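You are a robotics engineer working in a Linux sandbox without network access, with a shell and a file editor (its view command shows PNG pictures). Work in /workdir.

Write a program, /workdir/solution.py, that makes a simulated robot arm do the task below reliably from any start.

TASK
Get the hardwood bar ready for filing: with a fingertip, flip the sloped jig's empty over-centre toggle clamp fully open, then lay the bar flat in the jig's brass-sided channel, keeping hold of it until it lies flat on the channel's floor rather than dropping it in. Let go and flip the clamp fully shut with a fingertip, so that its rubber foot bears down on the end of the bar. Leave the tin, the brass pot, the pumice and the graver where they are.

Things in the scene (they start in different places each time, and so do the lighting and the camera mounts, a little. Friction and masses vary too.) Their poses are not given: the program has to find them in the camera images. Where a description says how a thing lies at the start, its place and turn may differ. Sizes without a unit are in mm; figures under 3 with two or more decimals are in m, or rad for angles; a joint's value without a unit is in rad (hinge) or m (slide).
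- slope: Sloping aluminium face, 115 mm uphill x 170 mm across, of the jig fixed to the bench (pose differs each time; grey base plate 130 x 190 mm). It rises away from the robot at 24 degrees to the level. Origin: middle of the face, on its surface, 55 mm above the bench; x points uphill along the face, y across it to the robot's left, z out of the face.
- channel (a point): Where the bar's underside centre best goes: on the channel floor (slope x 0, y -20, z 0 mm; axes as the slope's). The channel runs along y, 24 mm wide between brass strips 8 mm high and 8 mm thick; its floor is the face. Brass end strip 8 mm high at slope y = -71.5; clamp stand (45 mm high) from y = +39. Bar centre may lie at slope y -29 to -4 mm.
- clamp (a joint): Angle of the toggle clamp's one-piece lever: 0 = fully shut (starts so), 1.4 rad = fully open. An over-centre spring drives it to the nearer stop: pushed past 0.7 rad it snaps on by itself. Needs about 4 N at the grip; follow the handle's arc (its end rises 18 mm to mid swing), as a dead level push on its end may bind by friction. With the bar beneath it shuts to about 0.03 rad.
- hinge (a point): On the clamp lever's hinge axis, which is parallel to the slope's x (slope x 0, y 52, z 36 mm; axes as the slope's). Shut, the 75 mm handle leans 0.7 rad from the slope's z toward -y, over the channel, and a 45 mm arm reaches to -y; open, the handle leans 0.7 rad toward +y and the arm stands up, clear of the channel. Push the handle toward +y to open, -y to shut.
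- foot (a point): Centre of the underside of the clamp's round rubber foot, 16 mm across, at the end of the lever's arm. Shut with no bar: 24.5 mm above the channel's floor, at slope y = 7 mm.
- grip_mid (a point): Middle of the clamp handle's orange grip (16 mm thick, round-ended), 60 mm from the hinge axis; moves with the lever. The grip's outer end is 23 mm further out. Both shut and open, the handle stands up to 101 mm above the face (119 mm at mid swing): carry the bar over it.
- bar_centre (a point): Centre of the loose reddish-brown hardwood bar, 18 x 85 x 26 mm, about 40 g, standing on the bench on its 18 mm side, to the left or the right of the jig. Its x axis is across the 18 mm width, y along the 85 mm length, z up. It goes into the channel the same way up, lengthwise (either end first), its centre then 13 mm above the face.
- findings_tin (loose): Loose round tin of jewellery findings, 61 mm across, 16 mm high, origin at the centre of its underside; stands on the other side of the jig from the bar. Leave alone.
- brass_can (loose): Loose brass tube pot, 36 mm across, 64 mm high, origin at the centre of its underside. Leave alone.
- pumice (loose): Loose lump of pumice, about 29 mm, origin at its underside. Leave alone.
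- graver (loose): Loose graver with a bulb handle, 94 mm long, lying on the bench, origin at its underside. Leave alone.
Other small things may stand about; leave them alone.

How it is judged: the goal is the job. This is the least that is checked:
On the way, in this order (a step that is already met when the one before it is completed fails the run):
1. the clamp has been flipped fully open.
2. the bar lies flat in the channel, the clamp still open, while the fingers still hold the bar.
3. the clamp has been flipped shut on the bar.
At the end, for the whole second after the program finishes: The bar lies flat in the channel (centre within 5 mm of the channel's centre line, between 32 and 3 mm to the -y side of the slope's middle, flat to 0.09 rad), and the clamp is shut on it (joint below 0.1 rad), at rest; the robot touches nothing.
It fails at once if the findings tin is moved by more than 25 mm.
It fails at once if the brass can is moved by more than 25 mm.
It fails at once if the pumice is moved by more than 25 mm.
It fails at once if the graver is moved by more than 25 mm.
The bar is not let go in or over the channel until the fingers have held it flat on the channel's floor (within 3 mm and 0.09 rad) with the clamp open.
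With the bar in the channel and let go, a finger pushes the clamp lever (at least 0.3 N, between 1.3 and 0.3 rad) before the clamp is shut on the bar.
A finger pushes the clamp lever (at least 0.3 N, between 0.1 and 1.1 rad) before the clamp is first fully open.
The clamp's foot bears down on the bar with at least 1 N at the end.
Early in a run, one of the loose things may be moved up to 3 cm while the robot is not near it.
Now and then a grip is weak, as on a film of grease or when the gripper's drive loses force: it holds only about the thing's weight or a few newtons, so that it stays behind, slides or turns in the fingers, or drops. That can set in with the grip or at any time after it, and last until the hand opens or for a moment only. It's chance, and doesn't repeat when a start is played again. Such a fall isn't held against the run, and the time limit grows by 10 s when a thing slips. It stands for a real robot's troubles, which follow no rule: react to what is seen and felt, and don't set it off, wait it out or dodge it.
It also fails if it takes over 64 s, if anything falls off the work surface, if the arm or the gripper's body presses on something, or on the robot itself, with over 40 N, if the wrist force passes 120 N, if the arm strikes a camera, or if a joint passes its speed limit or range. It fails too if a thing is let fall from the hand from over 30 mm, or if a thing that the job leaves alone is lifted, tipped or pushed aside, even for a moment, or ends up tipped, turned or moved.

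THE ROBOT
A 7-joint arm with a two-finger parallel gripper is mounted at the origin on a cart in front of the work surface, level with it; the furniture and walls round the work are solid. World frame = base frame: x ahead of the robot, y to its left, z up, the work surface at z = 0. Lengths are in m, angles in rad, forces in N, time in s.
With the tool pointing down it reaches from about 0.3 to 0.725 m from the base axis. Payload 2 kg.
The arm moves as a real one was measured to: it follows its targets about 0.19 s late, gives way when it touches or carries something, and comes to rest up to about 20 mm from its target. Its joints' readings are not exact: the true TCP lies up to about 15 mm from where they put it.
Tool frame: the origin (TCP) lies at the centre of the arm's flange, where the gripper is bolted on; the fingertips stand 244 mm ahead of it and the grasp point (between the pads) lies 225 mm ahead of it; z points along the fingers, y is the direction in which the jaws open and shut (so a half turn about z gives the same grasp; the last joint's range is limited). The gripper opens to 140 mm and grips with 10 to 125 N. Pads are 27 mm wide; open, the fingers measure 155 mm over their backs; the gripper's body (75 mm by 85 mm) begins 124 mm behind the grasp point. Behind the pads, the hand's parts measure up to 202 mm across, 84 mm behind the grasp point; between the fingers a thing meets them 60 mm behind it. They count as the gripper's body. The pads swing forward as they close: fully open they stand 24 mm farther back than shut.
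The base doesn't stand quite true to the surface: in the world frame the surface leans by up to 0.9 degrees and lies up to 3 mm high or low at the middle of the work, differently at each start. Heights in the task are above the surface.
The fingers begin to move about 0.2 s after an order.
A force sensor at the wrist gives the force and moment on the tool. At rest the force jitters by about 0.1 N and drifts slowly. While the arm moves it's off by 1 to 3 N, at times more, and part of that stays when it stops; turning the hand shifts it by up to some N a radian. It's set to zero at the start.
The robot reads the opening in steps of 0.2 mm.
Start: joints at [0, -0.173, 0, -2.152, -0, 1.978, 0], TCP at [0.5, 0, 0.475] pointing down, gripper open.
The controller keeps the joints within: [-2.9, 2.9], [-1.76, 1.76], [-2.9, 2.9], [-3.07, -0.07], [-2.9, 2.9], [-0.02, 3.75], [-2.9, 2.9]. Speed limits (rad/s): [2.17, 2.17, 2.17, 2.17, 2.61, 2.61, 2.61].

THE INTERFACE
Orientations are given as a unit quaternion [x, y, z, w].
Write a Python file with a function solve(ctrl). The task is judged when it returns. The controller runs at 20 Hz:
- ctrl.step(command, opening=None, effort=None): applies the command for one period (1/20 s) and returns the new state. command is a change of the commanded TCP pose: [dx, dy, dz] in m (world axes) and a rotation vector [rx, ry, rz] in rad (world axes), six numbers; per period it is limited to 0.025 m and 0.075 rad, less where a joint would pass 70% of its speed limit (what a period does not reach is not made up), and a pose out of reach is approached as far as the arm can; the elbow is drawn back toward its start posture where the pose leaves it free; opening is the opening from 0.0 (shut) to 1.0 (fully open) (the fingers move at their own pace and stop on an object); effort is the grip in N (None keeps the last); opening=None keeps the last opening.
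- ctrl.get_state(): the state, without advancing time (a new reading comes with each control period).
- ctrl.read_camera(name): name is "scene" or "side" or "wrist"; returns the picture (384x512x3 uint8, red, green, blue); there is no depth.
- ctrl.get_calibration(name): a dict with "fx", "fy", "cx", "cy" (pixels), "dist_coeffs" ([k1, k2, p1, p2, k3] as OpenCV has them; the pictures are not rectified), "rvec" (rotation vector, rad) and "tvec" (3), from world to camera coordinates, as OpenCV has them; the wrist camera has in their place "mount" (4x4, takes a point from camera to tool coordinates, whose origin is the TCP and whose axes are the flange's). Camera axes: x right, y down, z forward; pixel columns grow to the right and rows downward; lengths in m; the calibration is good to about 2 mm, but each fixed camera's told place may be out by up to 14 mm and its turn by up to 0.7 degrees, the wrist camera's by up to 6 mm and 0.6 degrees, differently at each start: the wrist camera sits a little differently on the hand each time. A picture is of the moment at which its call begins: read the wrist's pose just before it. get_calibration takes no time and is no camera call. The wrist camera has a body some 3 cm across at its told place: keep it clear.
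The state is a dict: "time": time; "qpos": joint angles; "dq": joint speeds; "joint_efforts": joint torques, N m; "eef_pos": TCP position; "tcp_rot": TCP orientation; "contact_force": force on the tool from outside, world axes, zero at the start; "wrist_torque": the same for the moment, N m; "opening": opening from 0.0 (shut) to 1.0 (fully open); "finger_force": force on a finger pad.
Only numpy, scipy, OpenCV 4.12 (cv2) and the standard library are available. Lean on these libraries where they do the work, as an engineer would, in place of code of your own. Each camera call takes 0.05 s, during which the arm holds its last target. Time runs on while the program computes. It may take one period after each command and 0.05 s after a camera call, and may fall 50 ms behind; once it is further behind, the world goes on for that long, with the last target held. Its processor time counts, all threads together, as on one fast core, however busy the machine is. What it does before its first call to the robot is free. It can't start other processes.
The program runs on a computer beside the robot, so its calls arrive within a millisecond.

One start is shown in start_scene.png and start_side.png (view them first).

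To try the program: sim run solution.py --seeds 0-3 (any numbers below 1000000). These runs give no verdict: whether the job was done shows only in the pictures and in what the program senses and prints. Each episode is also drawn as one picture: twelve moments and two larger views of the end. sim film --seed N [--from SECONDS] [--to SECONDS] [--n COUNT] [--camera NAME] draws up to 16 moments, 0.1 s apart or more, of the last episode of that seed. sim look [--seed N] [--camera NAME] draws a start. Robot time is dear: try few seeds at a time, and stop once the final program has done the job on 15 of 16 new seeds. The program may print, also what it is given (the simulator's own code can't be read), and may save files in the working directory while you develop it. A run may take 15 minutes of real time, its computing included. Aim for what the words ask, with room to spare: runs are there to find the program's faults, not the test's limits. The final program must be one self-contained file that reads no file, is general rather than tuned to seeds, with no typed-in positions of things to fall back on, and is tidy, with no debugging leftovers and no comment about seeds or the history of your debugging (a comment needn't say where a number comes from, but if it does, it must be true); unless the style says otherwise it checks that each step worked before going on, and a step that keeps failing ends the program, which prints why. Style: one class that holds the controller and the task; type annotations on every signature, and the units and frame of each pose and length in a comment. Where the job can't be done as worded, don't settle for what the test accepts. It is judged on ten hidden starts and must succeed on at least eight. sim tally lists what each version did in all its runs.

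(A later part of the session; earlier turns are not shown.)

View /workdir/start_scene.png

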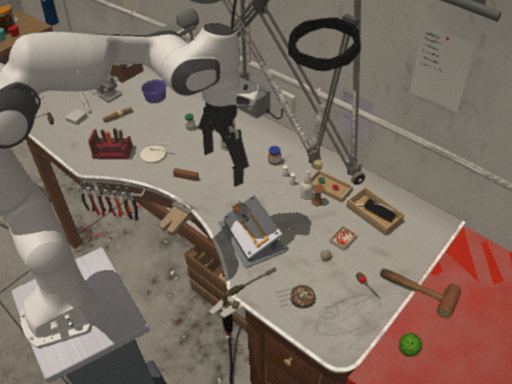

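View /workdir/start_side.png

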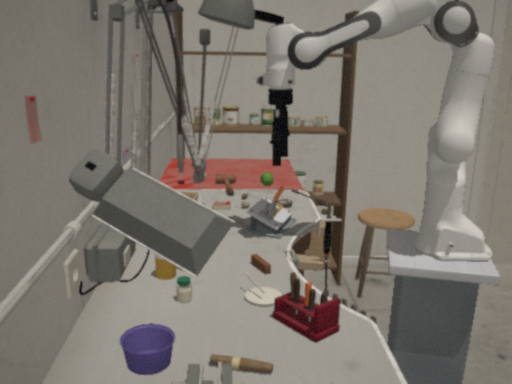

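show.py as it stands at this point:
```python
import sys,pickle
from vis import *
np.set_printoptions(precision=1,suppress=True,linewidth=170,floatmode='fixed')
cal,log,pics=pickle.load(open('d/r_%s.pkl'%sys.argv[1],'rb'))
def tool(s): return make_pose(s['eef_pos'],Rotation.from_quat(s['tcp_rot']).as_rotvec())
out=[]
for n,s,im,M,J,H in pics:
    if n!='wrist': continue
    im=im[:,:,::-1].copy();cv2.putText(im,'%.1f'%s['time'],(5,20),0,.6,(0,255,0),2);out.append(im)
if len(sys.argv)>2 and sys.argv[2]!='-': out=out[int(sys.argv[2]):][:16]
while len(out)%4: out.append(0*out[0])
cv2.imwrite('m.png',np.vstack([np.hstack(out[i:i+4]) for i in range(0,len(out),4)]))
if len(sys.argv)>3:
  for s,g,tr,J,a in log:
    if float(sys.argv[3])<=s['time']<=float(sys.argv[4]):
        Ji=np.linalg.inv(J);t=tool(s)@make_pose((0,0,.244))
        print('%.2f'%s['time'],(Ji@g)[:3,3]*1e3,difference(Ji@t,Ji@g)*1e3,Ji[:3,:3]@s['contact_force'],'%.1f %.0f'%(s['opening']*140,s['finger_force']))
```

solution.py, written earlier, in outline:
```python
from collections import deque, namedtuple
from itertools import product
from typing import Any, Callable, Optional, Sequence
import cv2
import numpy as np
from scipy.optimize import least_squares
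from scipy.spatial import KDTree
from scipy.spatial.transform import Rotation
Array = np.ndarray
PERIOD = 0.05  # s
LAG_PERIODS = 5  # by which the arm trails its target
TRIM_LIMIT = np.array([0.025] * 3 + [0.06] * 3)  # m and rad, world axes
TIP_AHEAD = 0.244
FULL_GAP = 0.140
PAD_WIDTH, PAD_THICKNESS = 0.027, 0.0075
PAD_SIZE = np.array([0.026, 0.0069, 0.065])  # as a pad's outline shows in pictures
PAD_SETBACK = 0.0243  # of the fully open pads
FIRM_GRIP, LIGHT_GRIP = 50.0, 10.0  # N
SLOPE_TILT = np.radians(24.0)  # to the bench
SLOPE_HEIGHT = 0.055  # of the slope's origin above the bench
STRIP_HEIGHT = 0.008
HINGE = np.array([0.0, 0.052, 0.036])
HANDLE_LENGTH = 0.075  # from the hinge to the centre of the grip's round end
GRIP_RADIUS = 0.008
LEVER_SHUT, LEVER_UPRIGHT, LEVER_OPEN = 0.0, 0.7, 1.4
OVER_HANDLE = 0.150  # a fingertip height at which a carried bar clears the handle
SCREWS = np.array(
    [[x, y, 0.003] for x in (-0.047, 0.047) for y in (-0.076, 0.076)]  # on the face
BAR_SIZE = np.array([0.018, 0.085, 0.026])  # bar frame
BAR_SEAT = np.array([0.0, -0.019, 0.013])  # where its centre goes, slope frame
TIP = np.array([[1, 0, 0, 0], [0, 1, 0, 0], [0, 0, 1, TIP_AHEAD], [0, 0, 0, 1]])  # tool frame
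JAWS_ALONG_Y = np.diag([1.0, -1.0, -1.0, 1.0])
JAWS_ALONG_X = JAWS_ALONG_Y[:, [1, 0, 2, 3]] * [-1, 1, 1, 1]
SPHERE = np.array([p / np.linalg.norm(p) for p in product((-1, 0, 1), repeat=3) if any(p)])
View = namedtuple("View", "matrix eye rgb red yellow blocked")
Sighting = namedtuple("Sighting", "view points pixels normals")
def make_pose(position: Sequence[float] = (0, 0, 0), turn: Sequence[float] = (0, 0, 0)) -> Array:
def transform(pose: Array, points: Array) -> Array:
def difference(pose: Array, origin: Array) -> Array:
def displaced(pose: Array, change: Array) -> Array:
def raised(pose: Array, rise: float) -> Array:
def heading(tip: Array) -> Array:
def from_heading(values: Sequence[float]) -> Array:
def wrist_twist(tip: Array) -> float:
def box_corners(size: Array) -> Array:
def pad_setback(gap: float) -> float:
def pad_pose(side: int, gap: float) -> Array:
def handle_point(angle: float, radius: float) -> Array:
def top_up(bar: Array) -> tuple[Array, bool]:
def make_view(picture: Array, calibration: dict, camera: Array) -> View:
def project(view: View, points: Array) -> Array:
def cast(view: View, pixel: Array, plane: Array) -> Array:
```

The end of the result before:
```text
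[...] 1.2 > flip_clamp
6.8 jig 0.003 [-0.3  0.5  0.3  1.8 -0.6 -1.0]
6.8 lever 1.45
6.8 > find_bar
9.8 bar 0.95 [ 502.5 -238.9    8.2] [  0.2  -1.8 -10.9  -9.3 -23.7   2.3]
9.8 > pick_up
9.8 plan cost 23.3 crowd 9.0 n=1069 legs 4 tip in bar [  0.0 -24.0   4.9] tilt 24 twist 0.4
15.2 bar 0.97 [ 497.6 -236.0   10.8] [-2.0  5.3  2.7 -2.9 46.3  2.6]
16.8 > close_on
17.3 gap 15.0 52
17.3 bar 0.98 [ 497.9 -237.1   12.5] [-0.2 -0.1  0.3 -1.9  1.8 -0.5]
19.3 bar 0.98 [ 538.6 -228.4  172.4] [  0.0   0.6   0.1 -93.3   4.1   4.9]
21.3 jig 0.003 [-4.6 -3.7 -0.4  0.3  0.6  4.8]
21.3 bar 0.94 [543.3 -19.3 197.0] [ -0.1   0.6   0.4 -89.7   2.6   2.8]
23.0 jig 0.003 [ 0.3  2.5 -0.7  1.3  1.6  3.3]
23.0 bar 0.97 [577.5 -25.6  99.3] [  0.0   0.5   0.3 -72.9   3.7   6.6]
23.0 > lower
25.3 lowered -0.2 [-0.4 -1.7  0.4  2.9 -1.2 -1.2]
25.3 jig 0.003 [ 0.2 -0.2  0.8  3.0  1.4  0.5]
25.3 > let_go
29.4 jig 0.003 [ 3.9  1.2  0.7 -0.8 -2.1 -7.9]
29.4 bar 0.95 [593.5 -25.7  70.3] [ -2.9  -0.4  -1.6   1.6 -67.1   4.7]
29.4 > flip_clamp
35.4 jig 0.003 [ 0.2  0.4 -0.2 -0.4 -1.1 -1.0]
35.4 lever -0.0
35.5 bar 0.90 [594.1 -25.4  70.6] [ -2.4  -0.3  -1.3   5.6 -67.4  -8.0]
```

```bash
cd /workdir; cat > obs.py <<'E'
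from solution import *
import pickle,sys,time
def tool(s): return make_pose(s['eef_pos'],Rotation.from_quat(s['tcp_rot']).as_rotvec())
out=[]
for key in sys.argv[1:]:
    cal,log,pics=pickle.load(open(f'd/r_{key}.pkl','rb'));V=[]
    for n,s,im,M,J,H in pics:
        if n=='wrist' and s['time']>4 and s['opening']>.95:
            v=make_view(im,cal['wrist'],tool(s)@M);block_hand(v,tool(s),s['opening']*.14);V.append(v);JJ=J
    V=V[:3];b=find_bars(V[0],[(make_pose((0,0,.018)),0)])[0][1];b=refine_bar(V,b,(.01,.01,.008,.01,.01,.2))[1]
    t=time.time();P=find_obstacles(V,np.r_[b[:2,3],JJ[2,3]-.055]);print(time.time()-t,len(P))
    P=P[(P[:,2]>b[2,3]+.004)&(box_distance(transform(np.linalg.inv(b),P),BAR_SIZE/2)>.014)]
    im=cv2.resize(np.clip(V[1].rgb[:,:,::-1],0,255).astype(np.uint8),None,fx=1.3,fy=1.3)
    if len(P):
      cm=cv2.applyColorMap(np.clip(P[:,2:]/.15*255,0,255).astype(np.uint8),cv2.COLORMAP_JET)
      for p,c in zip(project(V[1],P),cm): cv2.circle(im,tuple((p*1.3).astype(int)),1,c[0].tolist(),-1)
    out.append(im)
while len(out)%3 and len(out)>1: out.append(0*out[0])
cv2.imwrite('m2.png',np.vstack([np.hstack(out[i:i+3]) for i in range(0,len(out),3)]))
E
OMP_NUM_THREADS=1 python3 obs.py 9259; python3 show.py 9259 4;  sim film --seed 2 --from 14 --to 20 --n 6 --camera side
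```

View /workdir/m2.png

View /workdir/m.png

```text
1.3271028995513916 3899
picture: /workdir/pics/part_1_2.png
```

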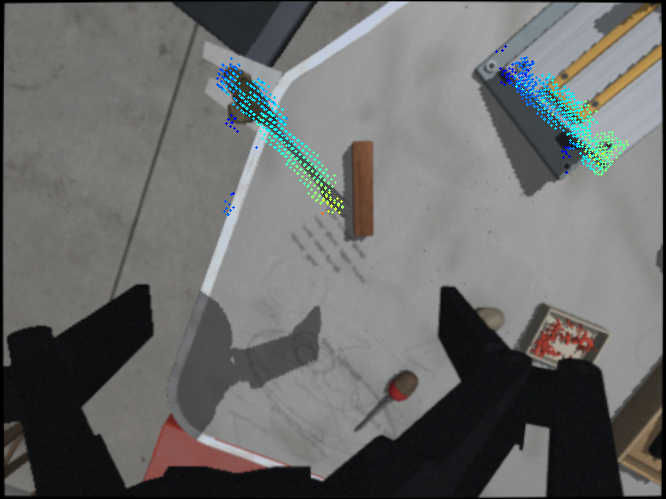

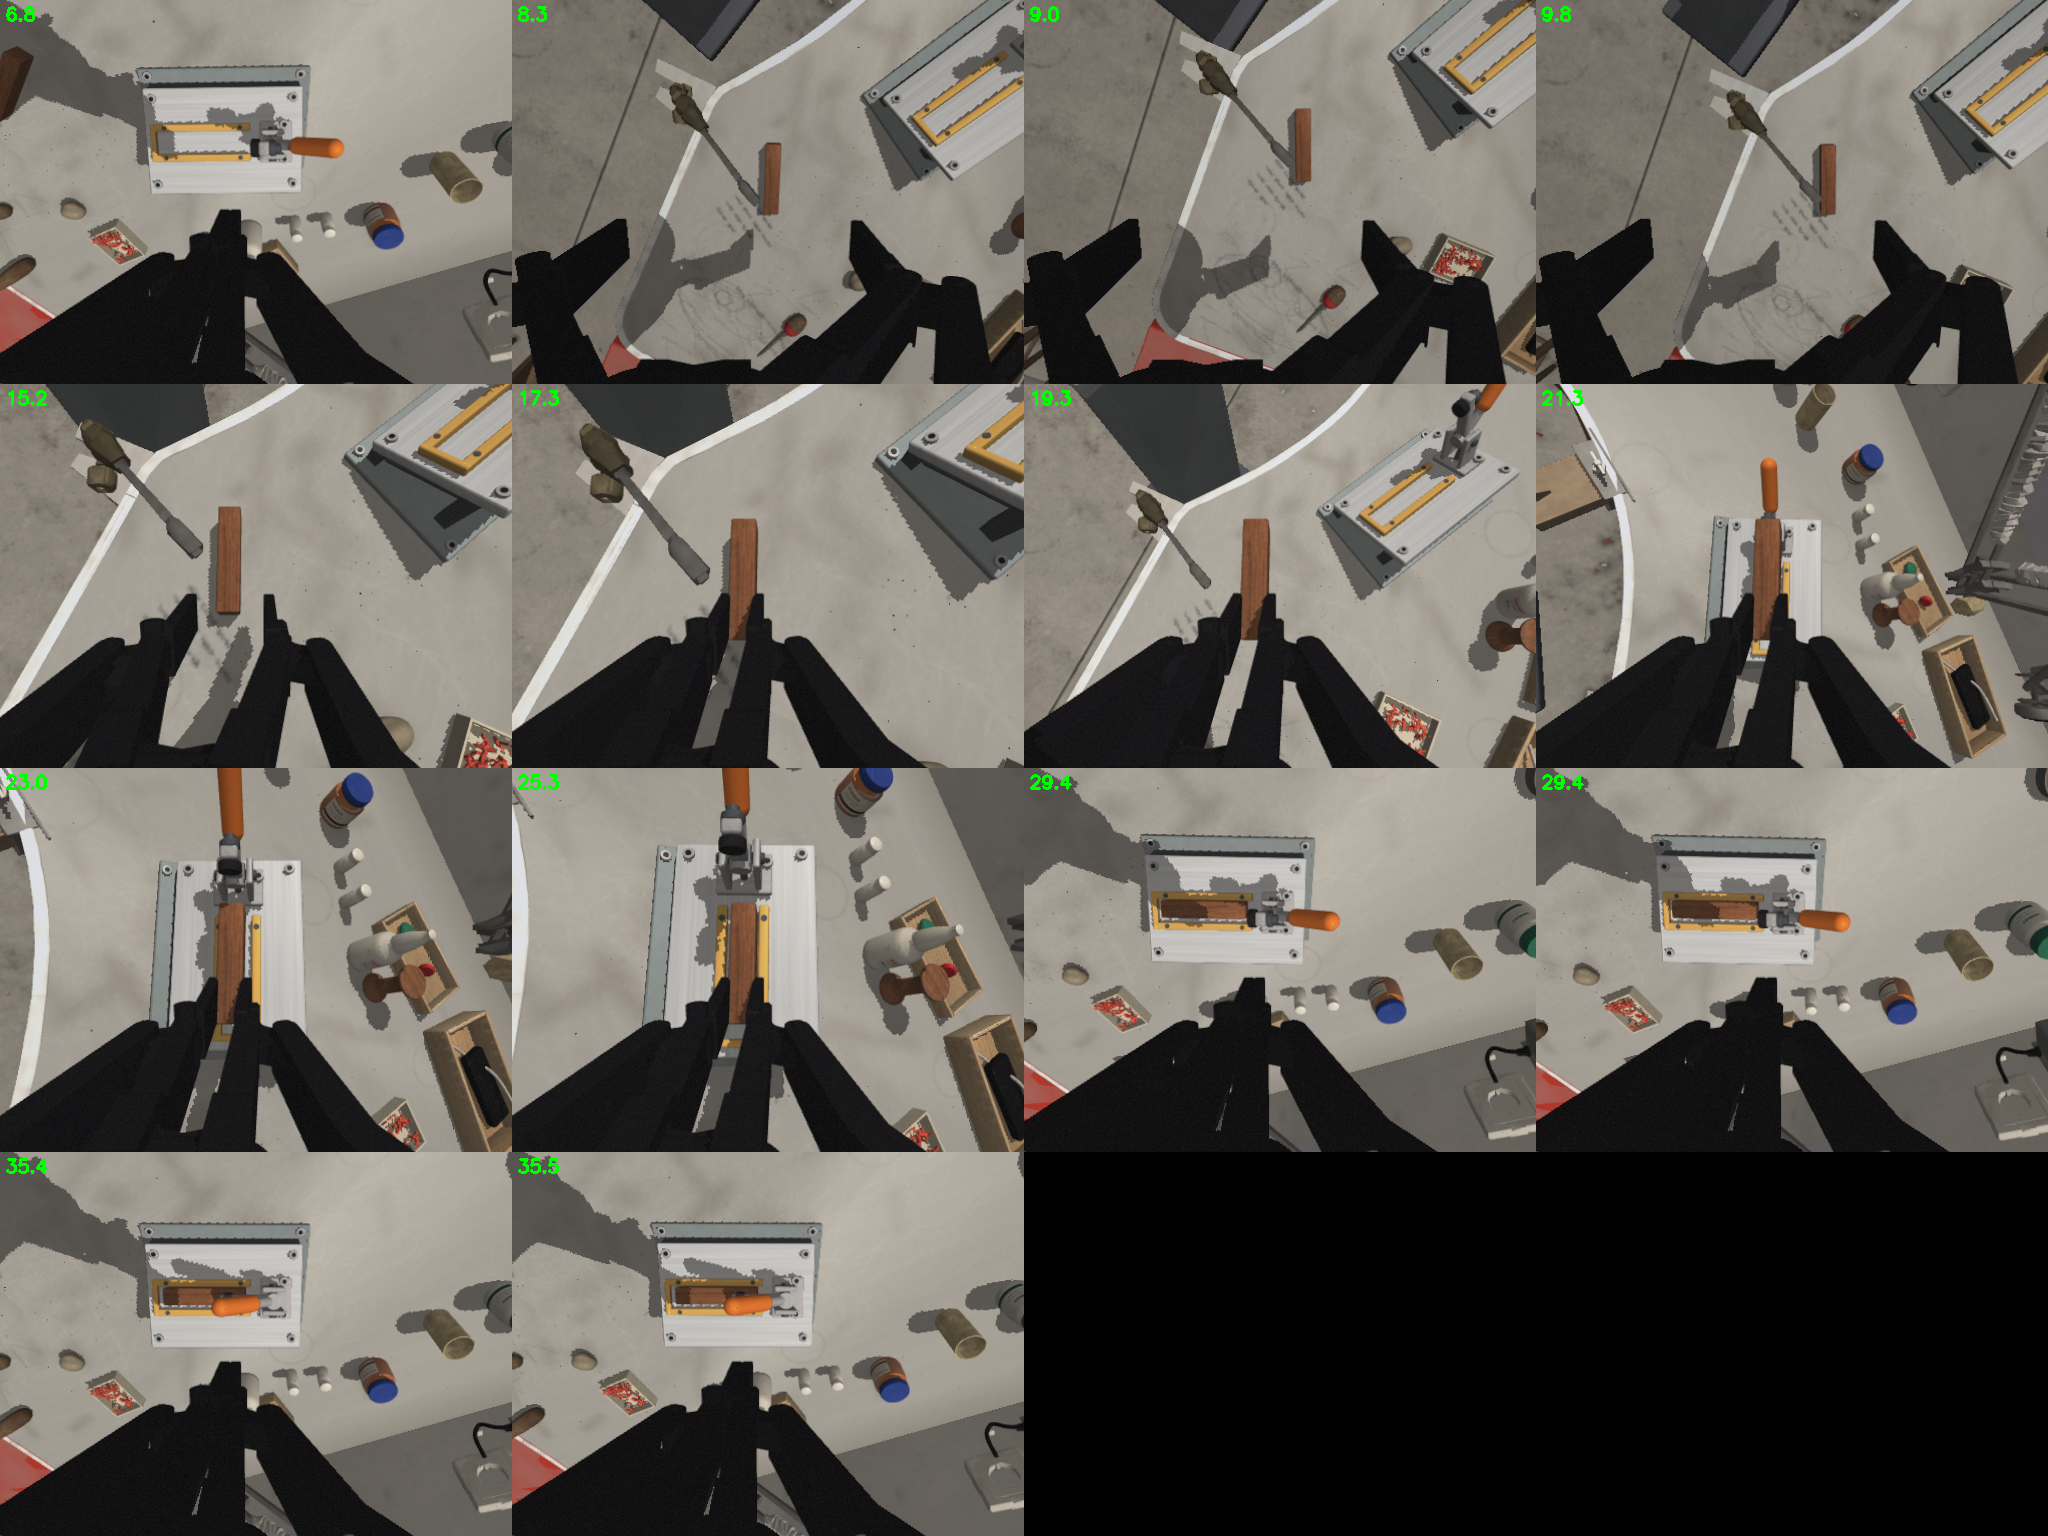

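```bash
cd /workdir; python3 show.py 9259 - 24.2 25.4; for s in 72 0 9 17 18; do sim run dev.py --seeds $s | grep -v -e '^1 run' -e printed: ; done
```

```text
24.22 [  0.2 -42.3  29.4] [ 0.1 -0.7  3.6  0.8  0.2 -0.3] [-0.7 -0.4 -0.1] 15.0 52
24.27 [  0.2 -42.3  28.5] [ 0.1 -0.8  3.6  0.8  0.1 -0.3] [-1.1 -0.5 -0.5] 15.0 52
24.32 [  0.2 -42.3  27.6] [ 0.2 -0.8  3.6  0.8  0.1 -0.4] [-1.1 -0.9 -0.4] 15.0 52
24.37 [  0.2 -42.3  26.7] [ 0.2 -0.8  3.7  0.8  0.1 -0.4] [-1.0 -0.9 -0.4] 15.0 52
24.42 [  0.2 -42.3  25.8] [ 0.2 -0.9  3.7  0.8  0.1 -0.4] [-1.1 -1.0 -0.2] 15.0 52
24.47 [  0.2 -42.3  24.9] [ 0.2 -0.9  3.7  0.7  0.0 -0.5] [-0.9 -0.9 -0.3] 15.0 52
24.52 [  0.2 -42.3  24.0] [ 0.2 -0.9  3.7  0.7  0.0 -0.5] [-1.2 -0.7 -0.3] 15.0 52
24.57 [  0.2 -42.3  23.1] [ 0.2 -1.0  3.7  0.7  0.0 -0.6] [-0.8 -0.8 -0.2] 15.0 52
24.62 [  0.2 -42.3  22.2] [ 0.2 -1.0  3.8  0.7  0.0 -0.6] [-0.9 -0.7 -0.4] 15.0 52
24.67 [  0.2 -42.3  21.3] [ 0.2 -1.0  3.8  0.7  0.0 -0.6] [-0.9 -1.2 -0.3] 15.0 52
24.72 [  0.2 -42.3  20.4] [ 0.2 -1.0  3.8  0.6 -0.0 -0.6] [-1.1 -1.1 -0.4] 15.0 52
24.77 [  0.2 -42.3  19.5] [ 0.2 -1.0  3.8  0.6 -0.0 -0.6] [-1.3 -0.7 -0.3] 15.0 52
24.82 [  0.2 -42.3  18.6] [ 0.2 -0.9  3.8  0.5 -0.1 -0.5] [-1.4 -0.8 -0.3] 15.0 52
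24.87 [  0.2 -42.3  17.7] [ 0.2 -0.8  3.8  0.4 -0.1 -0.4] [-0.9 -1.0 -0.1] 15.0 52
24.92 [  0.2 -42.3  16.8] [ 0.2 -0.6  3.8  0.4 -0.1 -0.3] [-1.0 -0.8 -0.5] 15.0 52
24.97 [  0.2 -42.3  15.9] [ 0.2 -0.4  3.7  0.3 -0.1 -0.2] [-1.1 -0.5 -0.3] 15.0 52
25.02 [  0.2 -42.3  15.0] [ 0.2 -0.2  3.7  0.2 -0.1 -0.0] [-1.1 -0.5 -0.4] 15.0 52
25.07 [  0.2 -42.3  14.1] [ 0.2 -0.0  3.8  0.3 -0.1  0.0] [-4.0 -3.6 16.7] 15.0 54
25.12 [  0.4 -42.3  17.9] [ 0.9  0.1  0.1  0.4 -1.7 -0.5] [-1.0 -0.8  1.1] 15.0 52
25.17 [  0.4 -42.3  17.9] [ 1.4  0.3  0.1  0.8 -2.7 -0.6] [-1.4 -0.9  2.1] 15.0 52
25.22 [  0.4 -42.3  17.9] [ 1.6  0.4  0.2  0.9 -3.0 -0.4] [-1.1 -0.6 -0.0] 15.0 52
25.27 [  0.4 -42.3  17.9] [ 1.6  0.5  0.2  0.9 -3.0 -0.3] [-1.1 -0.6 -0.2] 15.0 52
25.32 [  0.4 -42.3  17.9] [ 1.6  0.6  0.2  0.9 -3.1 -0.1] [-1.4 -0.8 -0.4] 15.0 52
seed 72: ran (34.77 s, 1.82 s of it while the program computed)
  peaks (forces smoothed over 0.04 s; joint_speed as a share of its limit): {'wrist_N': 13.83, 'joint_speed': 0.53}
    The bar is clamped in the channel.
    saved 7190 ['7.7 lever 1.45', '10.6 plan cost 12.9 crowd 12.9 n=971 legs 3 tip in bar [-0.0  0.0  0.0] tilt 2 twist 0.8', '23.9 lowered -0.3 [-1.1  1.3  0.3 -3.0  1.1  0.3]', '23.9 jig 0.003 None', '23.9 jig 0.009 None', '33.4 lever 0.025']
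seed 72 drawn, picture: /workdir/pics/film_14_72.png
seed 0: ran (39.4 s, 0.5 s of it while the program computed)
  peaks (forces smoothed over 0.04 s; joint_speed as a share of its limit): {'wrist_N': 16.45, 'joint_speed': 0.49}
    The bar is clamped in the channel.
    saved 9384 ['7.0 lever 1.475', '10.2 plan cost 14.5 crowd 8.1 n=67 legs 3 tip in bar [ 0.0 24.0 -0.0] tilt 2 twist 2.5', '24.6 jig 0.003 None', '26.9 lowered 3.1 [-0.6 -1.3 -3.1  1.7 -2.0  0.9]', '28.2 lowered 2.8 [-0.7 -1.4 -2.8  2.2 -0.6 -1.4]', '28.2 jig 0.003 None', '28.2 jig 0.009 None', '38.0 lever -0.0']
seed 0 drawn, picture: /workdir/pics/film_15_0.png
seed 9: ran (36.56 s, 1.76 s of it while the program computed)
  peaks (forces smoothed over 0.04 s; joint_speed as a share of its limit): {'wrist_N': 11.87, 'joint_speed': 0.67}
    The bar is clamped in the channel.
    saved 9200 ['6.9 lever 1.45', '11.2 plan cost 15.6 crowd 15.6 n=1494 legs 3 tip in bar [-0.0 -0.0 -0.0] tilt 1 twist 1.9', '25.3 lowered 0.5 [ 0.8  1.9 -0.5 -3.4  1.5 -1.2]', '35.1 lever 0.025']
seed 9 drawn, picture: /workdir/pics/film_16_9.png
seed 17: ran (33.98 s, 0.53 s of it while the program computed)
  peaks (forces smoothed over 0.04 s; joint_speed as a share of its limit): {'wrist_N': 9.97, 'joint_speed': 0.61}
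    The bar is clamped in the channel.
    saved 3241 ['7.0 lever 1.45', '10.1 plan cost 2.7 crowd 2.7 n=538 legs 3 tip in bar [-0.0  0.0 -0.0] tilt 1 twist 0.9', '23.0 lowered 1.3 [-0.1  1.9 -1.3 -3.3  0.4  0.8]', '23.0 jig 0.003 None', '23.0 jig 0.009 None', '32.5 lever -0.05']
seed 17 drawn, picture: /workdir/pics/film_17_17.png
seed 18: ran (32.66 s, 0.41 s of it while the program computed)
  peaks (forces smoothed over 0.04 s; joint_speed as a share of its limit): {'wrist_N': 11.79, 'joint_speed': 0.54}
    The bar is clamped in the channel.
    saved 4784 ['7.2 lever 1.45', '10.3 plan cost 0.0 crowd 0.0 n=598 legs 3 tip in bar [0.0 0.0 0.0] tilt 2 twist 0.4', '22.2 lowered 2.1 [-0.7  2.2 -2.1 -3.2  0.2  1.8]', '31.3 lever -0.0']
seed 18 drawn, picture: /workdir/pics/film_18_18.png
```

```bash
cd /workdir; OMP_NUM_THREADS=1 python3 obs.py 7190 9384 9200 3241 4784; cat d/l_9384.txt d/l_7190.txt;  cat > t6.py <<'E'
from solution import *
import pickle,sys
np.set_printoptions(precision=1,suppress=True,linewidth=170)
def tool(s): return make_pose(s['eef_pos'],Rotation.from_quat(s['tcp_rot']).as_rotvec())
out=[]
for key,t in (('7190',23.9),('9384',24.6),('9384',28.2),('3241',23.0)):
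    cal,log,pics=pickle.load(open(f'd/r_{key}.pkl','rb'))
    n,s,im,M,J,H=min(pics,key=lambda p:abs(p[1]['time']-t))
    v=make_view(im,cal['wrist'],tool(s)@M);block_hand(v,tool(s),s['opening']*.14)
    d=dark_dots(v);g=sight_screws(v,d,J,4);print(g.points[::2]*1e3,misfit(J,[g]),read(d,g.pixels[None,::2])*100)
    z=lambda p:tuple(((p-[110,50]+.5)*3-.5).astype(int))
    o=cv2.resize(im[50:300,110:410,::-1],None,fx=3,fy=3,interpolation=cv2.INTER_CUBIC)
    for q in project(v,transform(J,SCREWS)): cv2.circle(o,z(q),12,(0,255,255))
    for q in g.pixels: cv2.circle(o,z(q),2,(0,0,255),-1)
    out.append(o)
cv2.imwrite('m.png',np.vstack([np.hstack(out[:2]),np.hstack(out[2:])]))
E
python3 t6.py
```

View /workdir/m2.png

View /workdir/m.png

```text
1.5300164222717285 3740
1.3156394958496094 1790
0.25384974479675293 3250
0.24863219261169434 1894
0.2242567539215088 1517
1.3 jig 0.009 [  1.7  -0.3   8.6  -8.6  -2.9 -48.1]
1.3 > flip_clamp
7.0 jig 0.003 [-0.1  0.3  0.8 -2.0 -1.1 -1.2]
7.0 lever 1.475
7.0 > find_bar
10.2 bar 0.94 [ 543.3 -433.5   21.0] [ 0.2  0.0 -1.2 -3.9 30.6 68.6]
10.2 > pick_up
10.2 plan cost 14.5 crowd 8.1 n=67 legs 3 tip in bar [ 0.0 24.0 -0.0] tilt 2 twist 2.5
16.6 bar 0.97 [ 543.6 -429.2   18.0] [  4.3   0.0  -2.9   0.4 -27.1   7.9]
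19.1 > close_on
19.5 gap 15.0 52
19.5 bar 0.97 [ 545.1 -429.8   19.9] [ 0.2  0.3 -0.2  0.4 -1.5 -2.9]
21.0 bar 0.98 [ 547.6 -433.4  181.1] [ 0.1 -0.1 -0.4 11.7 -2.1  0.3]
22.9 jig 0.003 [-1.6 -1.3  0.1 -1.4  1.6  1.6]
22.9 bar 0.96 [565.3 -83.0 193.8] [ 0.1 -0.1 -0.6 11.8 -5.2  1.2]
24.6 jig 0.003 None
24.6 jig 0.009 [-0.3  2.6 -1.9 11.2  8.4  5.9]
24.6 bar 0.97 [603.1 -96.4 103.3] [ 0.1 -0.1 -0.7  8.4 -5.5  0.5]
24.6 > lower
26.9 lowered 3.1 [-0.6 -1.3 -3.1  1.7 -2.0  0.9]
27.1 > lower
28.2 lowered 2.8 [-0.7 -1.4 -2.8  2.2 -0.6 -1.4]
28.2 jig 0.003 None
28.2 jig 0.009 None
28.2 > let_go
31.7 jig 0.003 [ 1.7 -1.5  1.9 -3.4 -2.2 -8.1]
31.8 bar 0.96 [616.7 -98.5  73.0] [ -3.1  -0.2  -1.7   1.4 -59.7   4.9]
31.8 > flip_clamp
38.0 jig 0.003 [ 0.4  0.2 -0.0 -2.4 -1.5 -0.0]
38.0 lever -0.0
38.0 bar 0.90 [617.1 -98.1  73.7] [ -2.9   0.1  -1.2   4.4 -52.3  -3.0]
1.6 jig 0.009 [-1.5  1.8  7.1 -2.2  2.0  5.5]
1.6 > flip_clamp
7.7 jig 0.003 [ 0.1  0.3  0.4 -0.6 -0.1 -0.6]
7.7 lever 1.45
7.7 > find_bar
10.6 bar 0.94 [ 521.9 -357.5   20.7] [  0.3   0.5   1.5  -2.1  38.8 -54.8]
10.6 > pick_up
10.6 plan cost 12.9 crowd 12.9 n=971 legs 3 tip in bar [-0.0  0.0  0.0] tilt 2 twist 0.8
15.0 bar 0.98 [ 524.2 -354.5   20.0] [ 2.4 -2.9 -0.5  0.2  4.6  3.6]
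16.2 > close_on
16.7 gap 15.3 52
16.7 bar 0.95 [ 525.2 -353.5   20.5] [-0.0 -0.3 -0.1  0.7  0.3  1.6]
18.2 bar 0.95 [ 528.3 -354.9  178.2] [-0.1 -0.3 -0.8 18.4  0.8 -0.4]
19.8 jig 0.003 [-0.4 -0.6 -0.0 -0.0  0.5  3.2]
19.8 bar 0.94 [ 462.8 -184.9  191.2] [ -0.1   0.2  -0.6 -41.6   1.5   7.8]
21.6 jig 0.003 [0.6 3.0 0.6 0.0 0.8 2.1]
21.6 bar 0.93 [ 504.8 -192.9  102.1] [ 0.0 -0.4  0.8 52.3 -0.2 -2.1]
21.6 > lower
23.9 lowered -0.3 [-1.1  1.3  0.3 -3.0  1.1  0.3]
23.9 jig 0.003 None
23.9 jig 0.009 None
23.9 > let_go
27.4 jig 0.003 [-0.5 -2.8 -0.0 -0.6  1.2 -5.0]
27.4 bar 0.96 [ 515.8 -198.5   71.3] [ -3.0  -2.0  -1.3   0.2 -54.9   2.6]
27.4 > flip_clamp
33.4 jig 0.003 [ 0.3  0.5 -0.3  1.5  0.2 -1.8]
33.4 lever 0.025
33.4 bar 0.89 [ 516.2 -198.2   71.4] [ -2.9  -2.0  -1.1   3.9 -55.0   2.1]
[[-47.  -76.    3. ]
 [ 47.  -76.    3. ]
 [-16.  -62.5   8. ]
 [ 16.  -62.5   8. ]
 [ 16.   18.5   8. ]
 [-71.5 -85.  -18. ]] [ 1.1  1.1 -1.1 -0.8 -0.3 -2.   0.2  0.5 -0.8 -1.  -0.  -1. ] [[ 7.9 37.4 28.8 26.3 11.9 52.8]]
[[-47.   76.    3. ]
 [ 47.   76.    3. ]
 [-16.   18.5   8. ]
 [ 16.   18.5   8. ]
 [-71.5  85.  -18. ]] [0.1 2.7 1.3 3.7 2.  3.4 0.2 2.9 1.4 3.2] [[43.1 42.9  8.  31.7 43.8]]
[[-47.   76.    3. ]
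 [ 47.   76.    3. ]
 [-16.   18.5   8. ]
 [ 16.   18.5   8. ]
 [-71.5  85.  -18. ]] [-0.   2.   0.5 -0.4  1.3 -1.1  0.1 -1.2  1.4  1.4] [[37.3 33.3 15.  25.5 36.5]]
[[-47.  -76.    3. ]
 [ 47.  -76.    3. ]
 [-16.  -62.5   8. ]
 [ 16.  -62.5   8. ]
 [ 16.   18.5   8. ]
 [-71.5 -85.  -18. ]] [ 0.6  0.  -0.3 -0.8 -1.1 -0.6  1.3  0.1 -0.5 -2.3 -0.6 -0.4] [[47.2 39.6 32.9 29.2 12.  38.4]]
```

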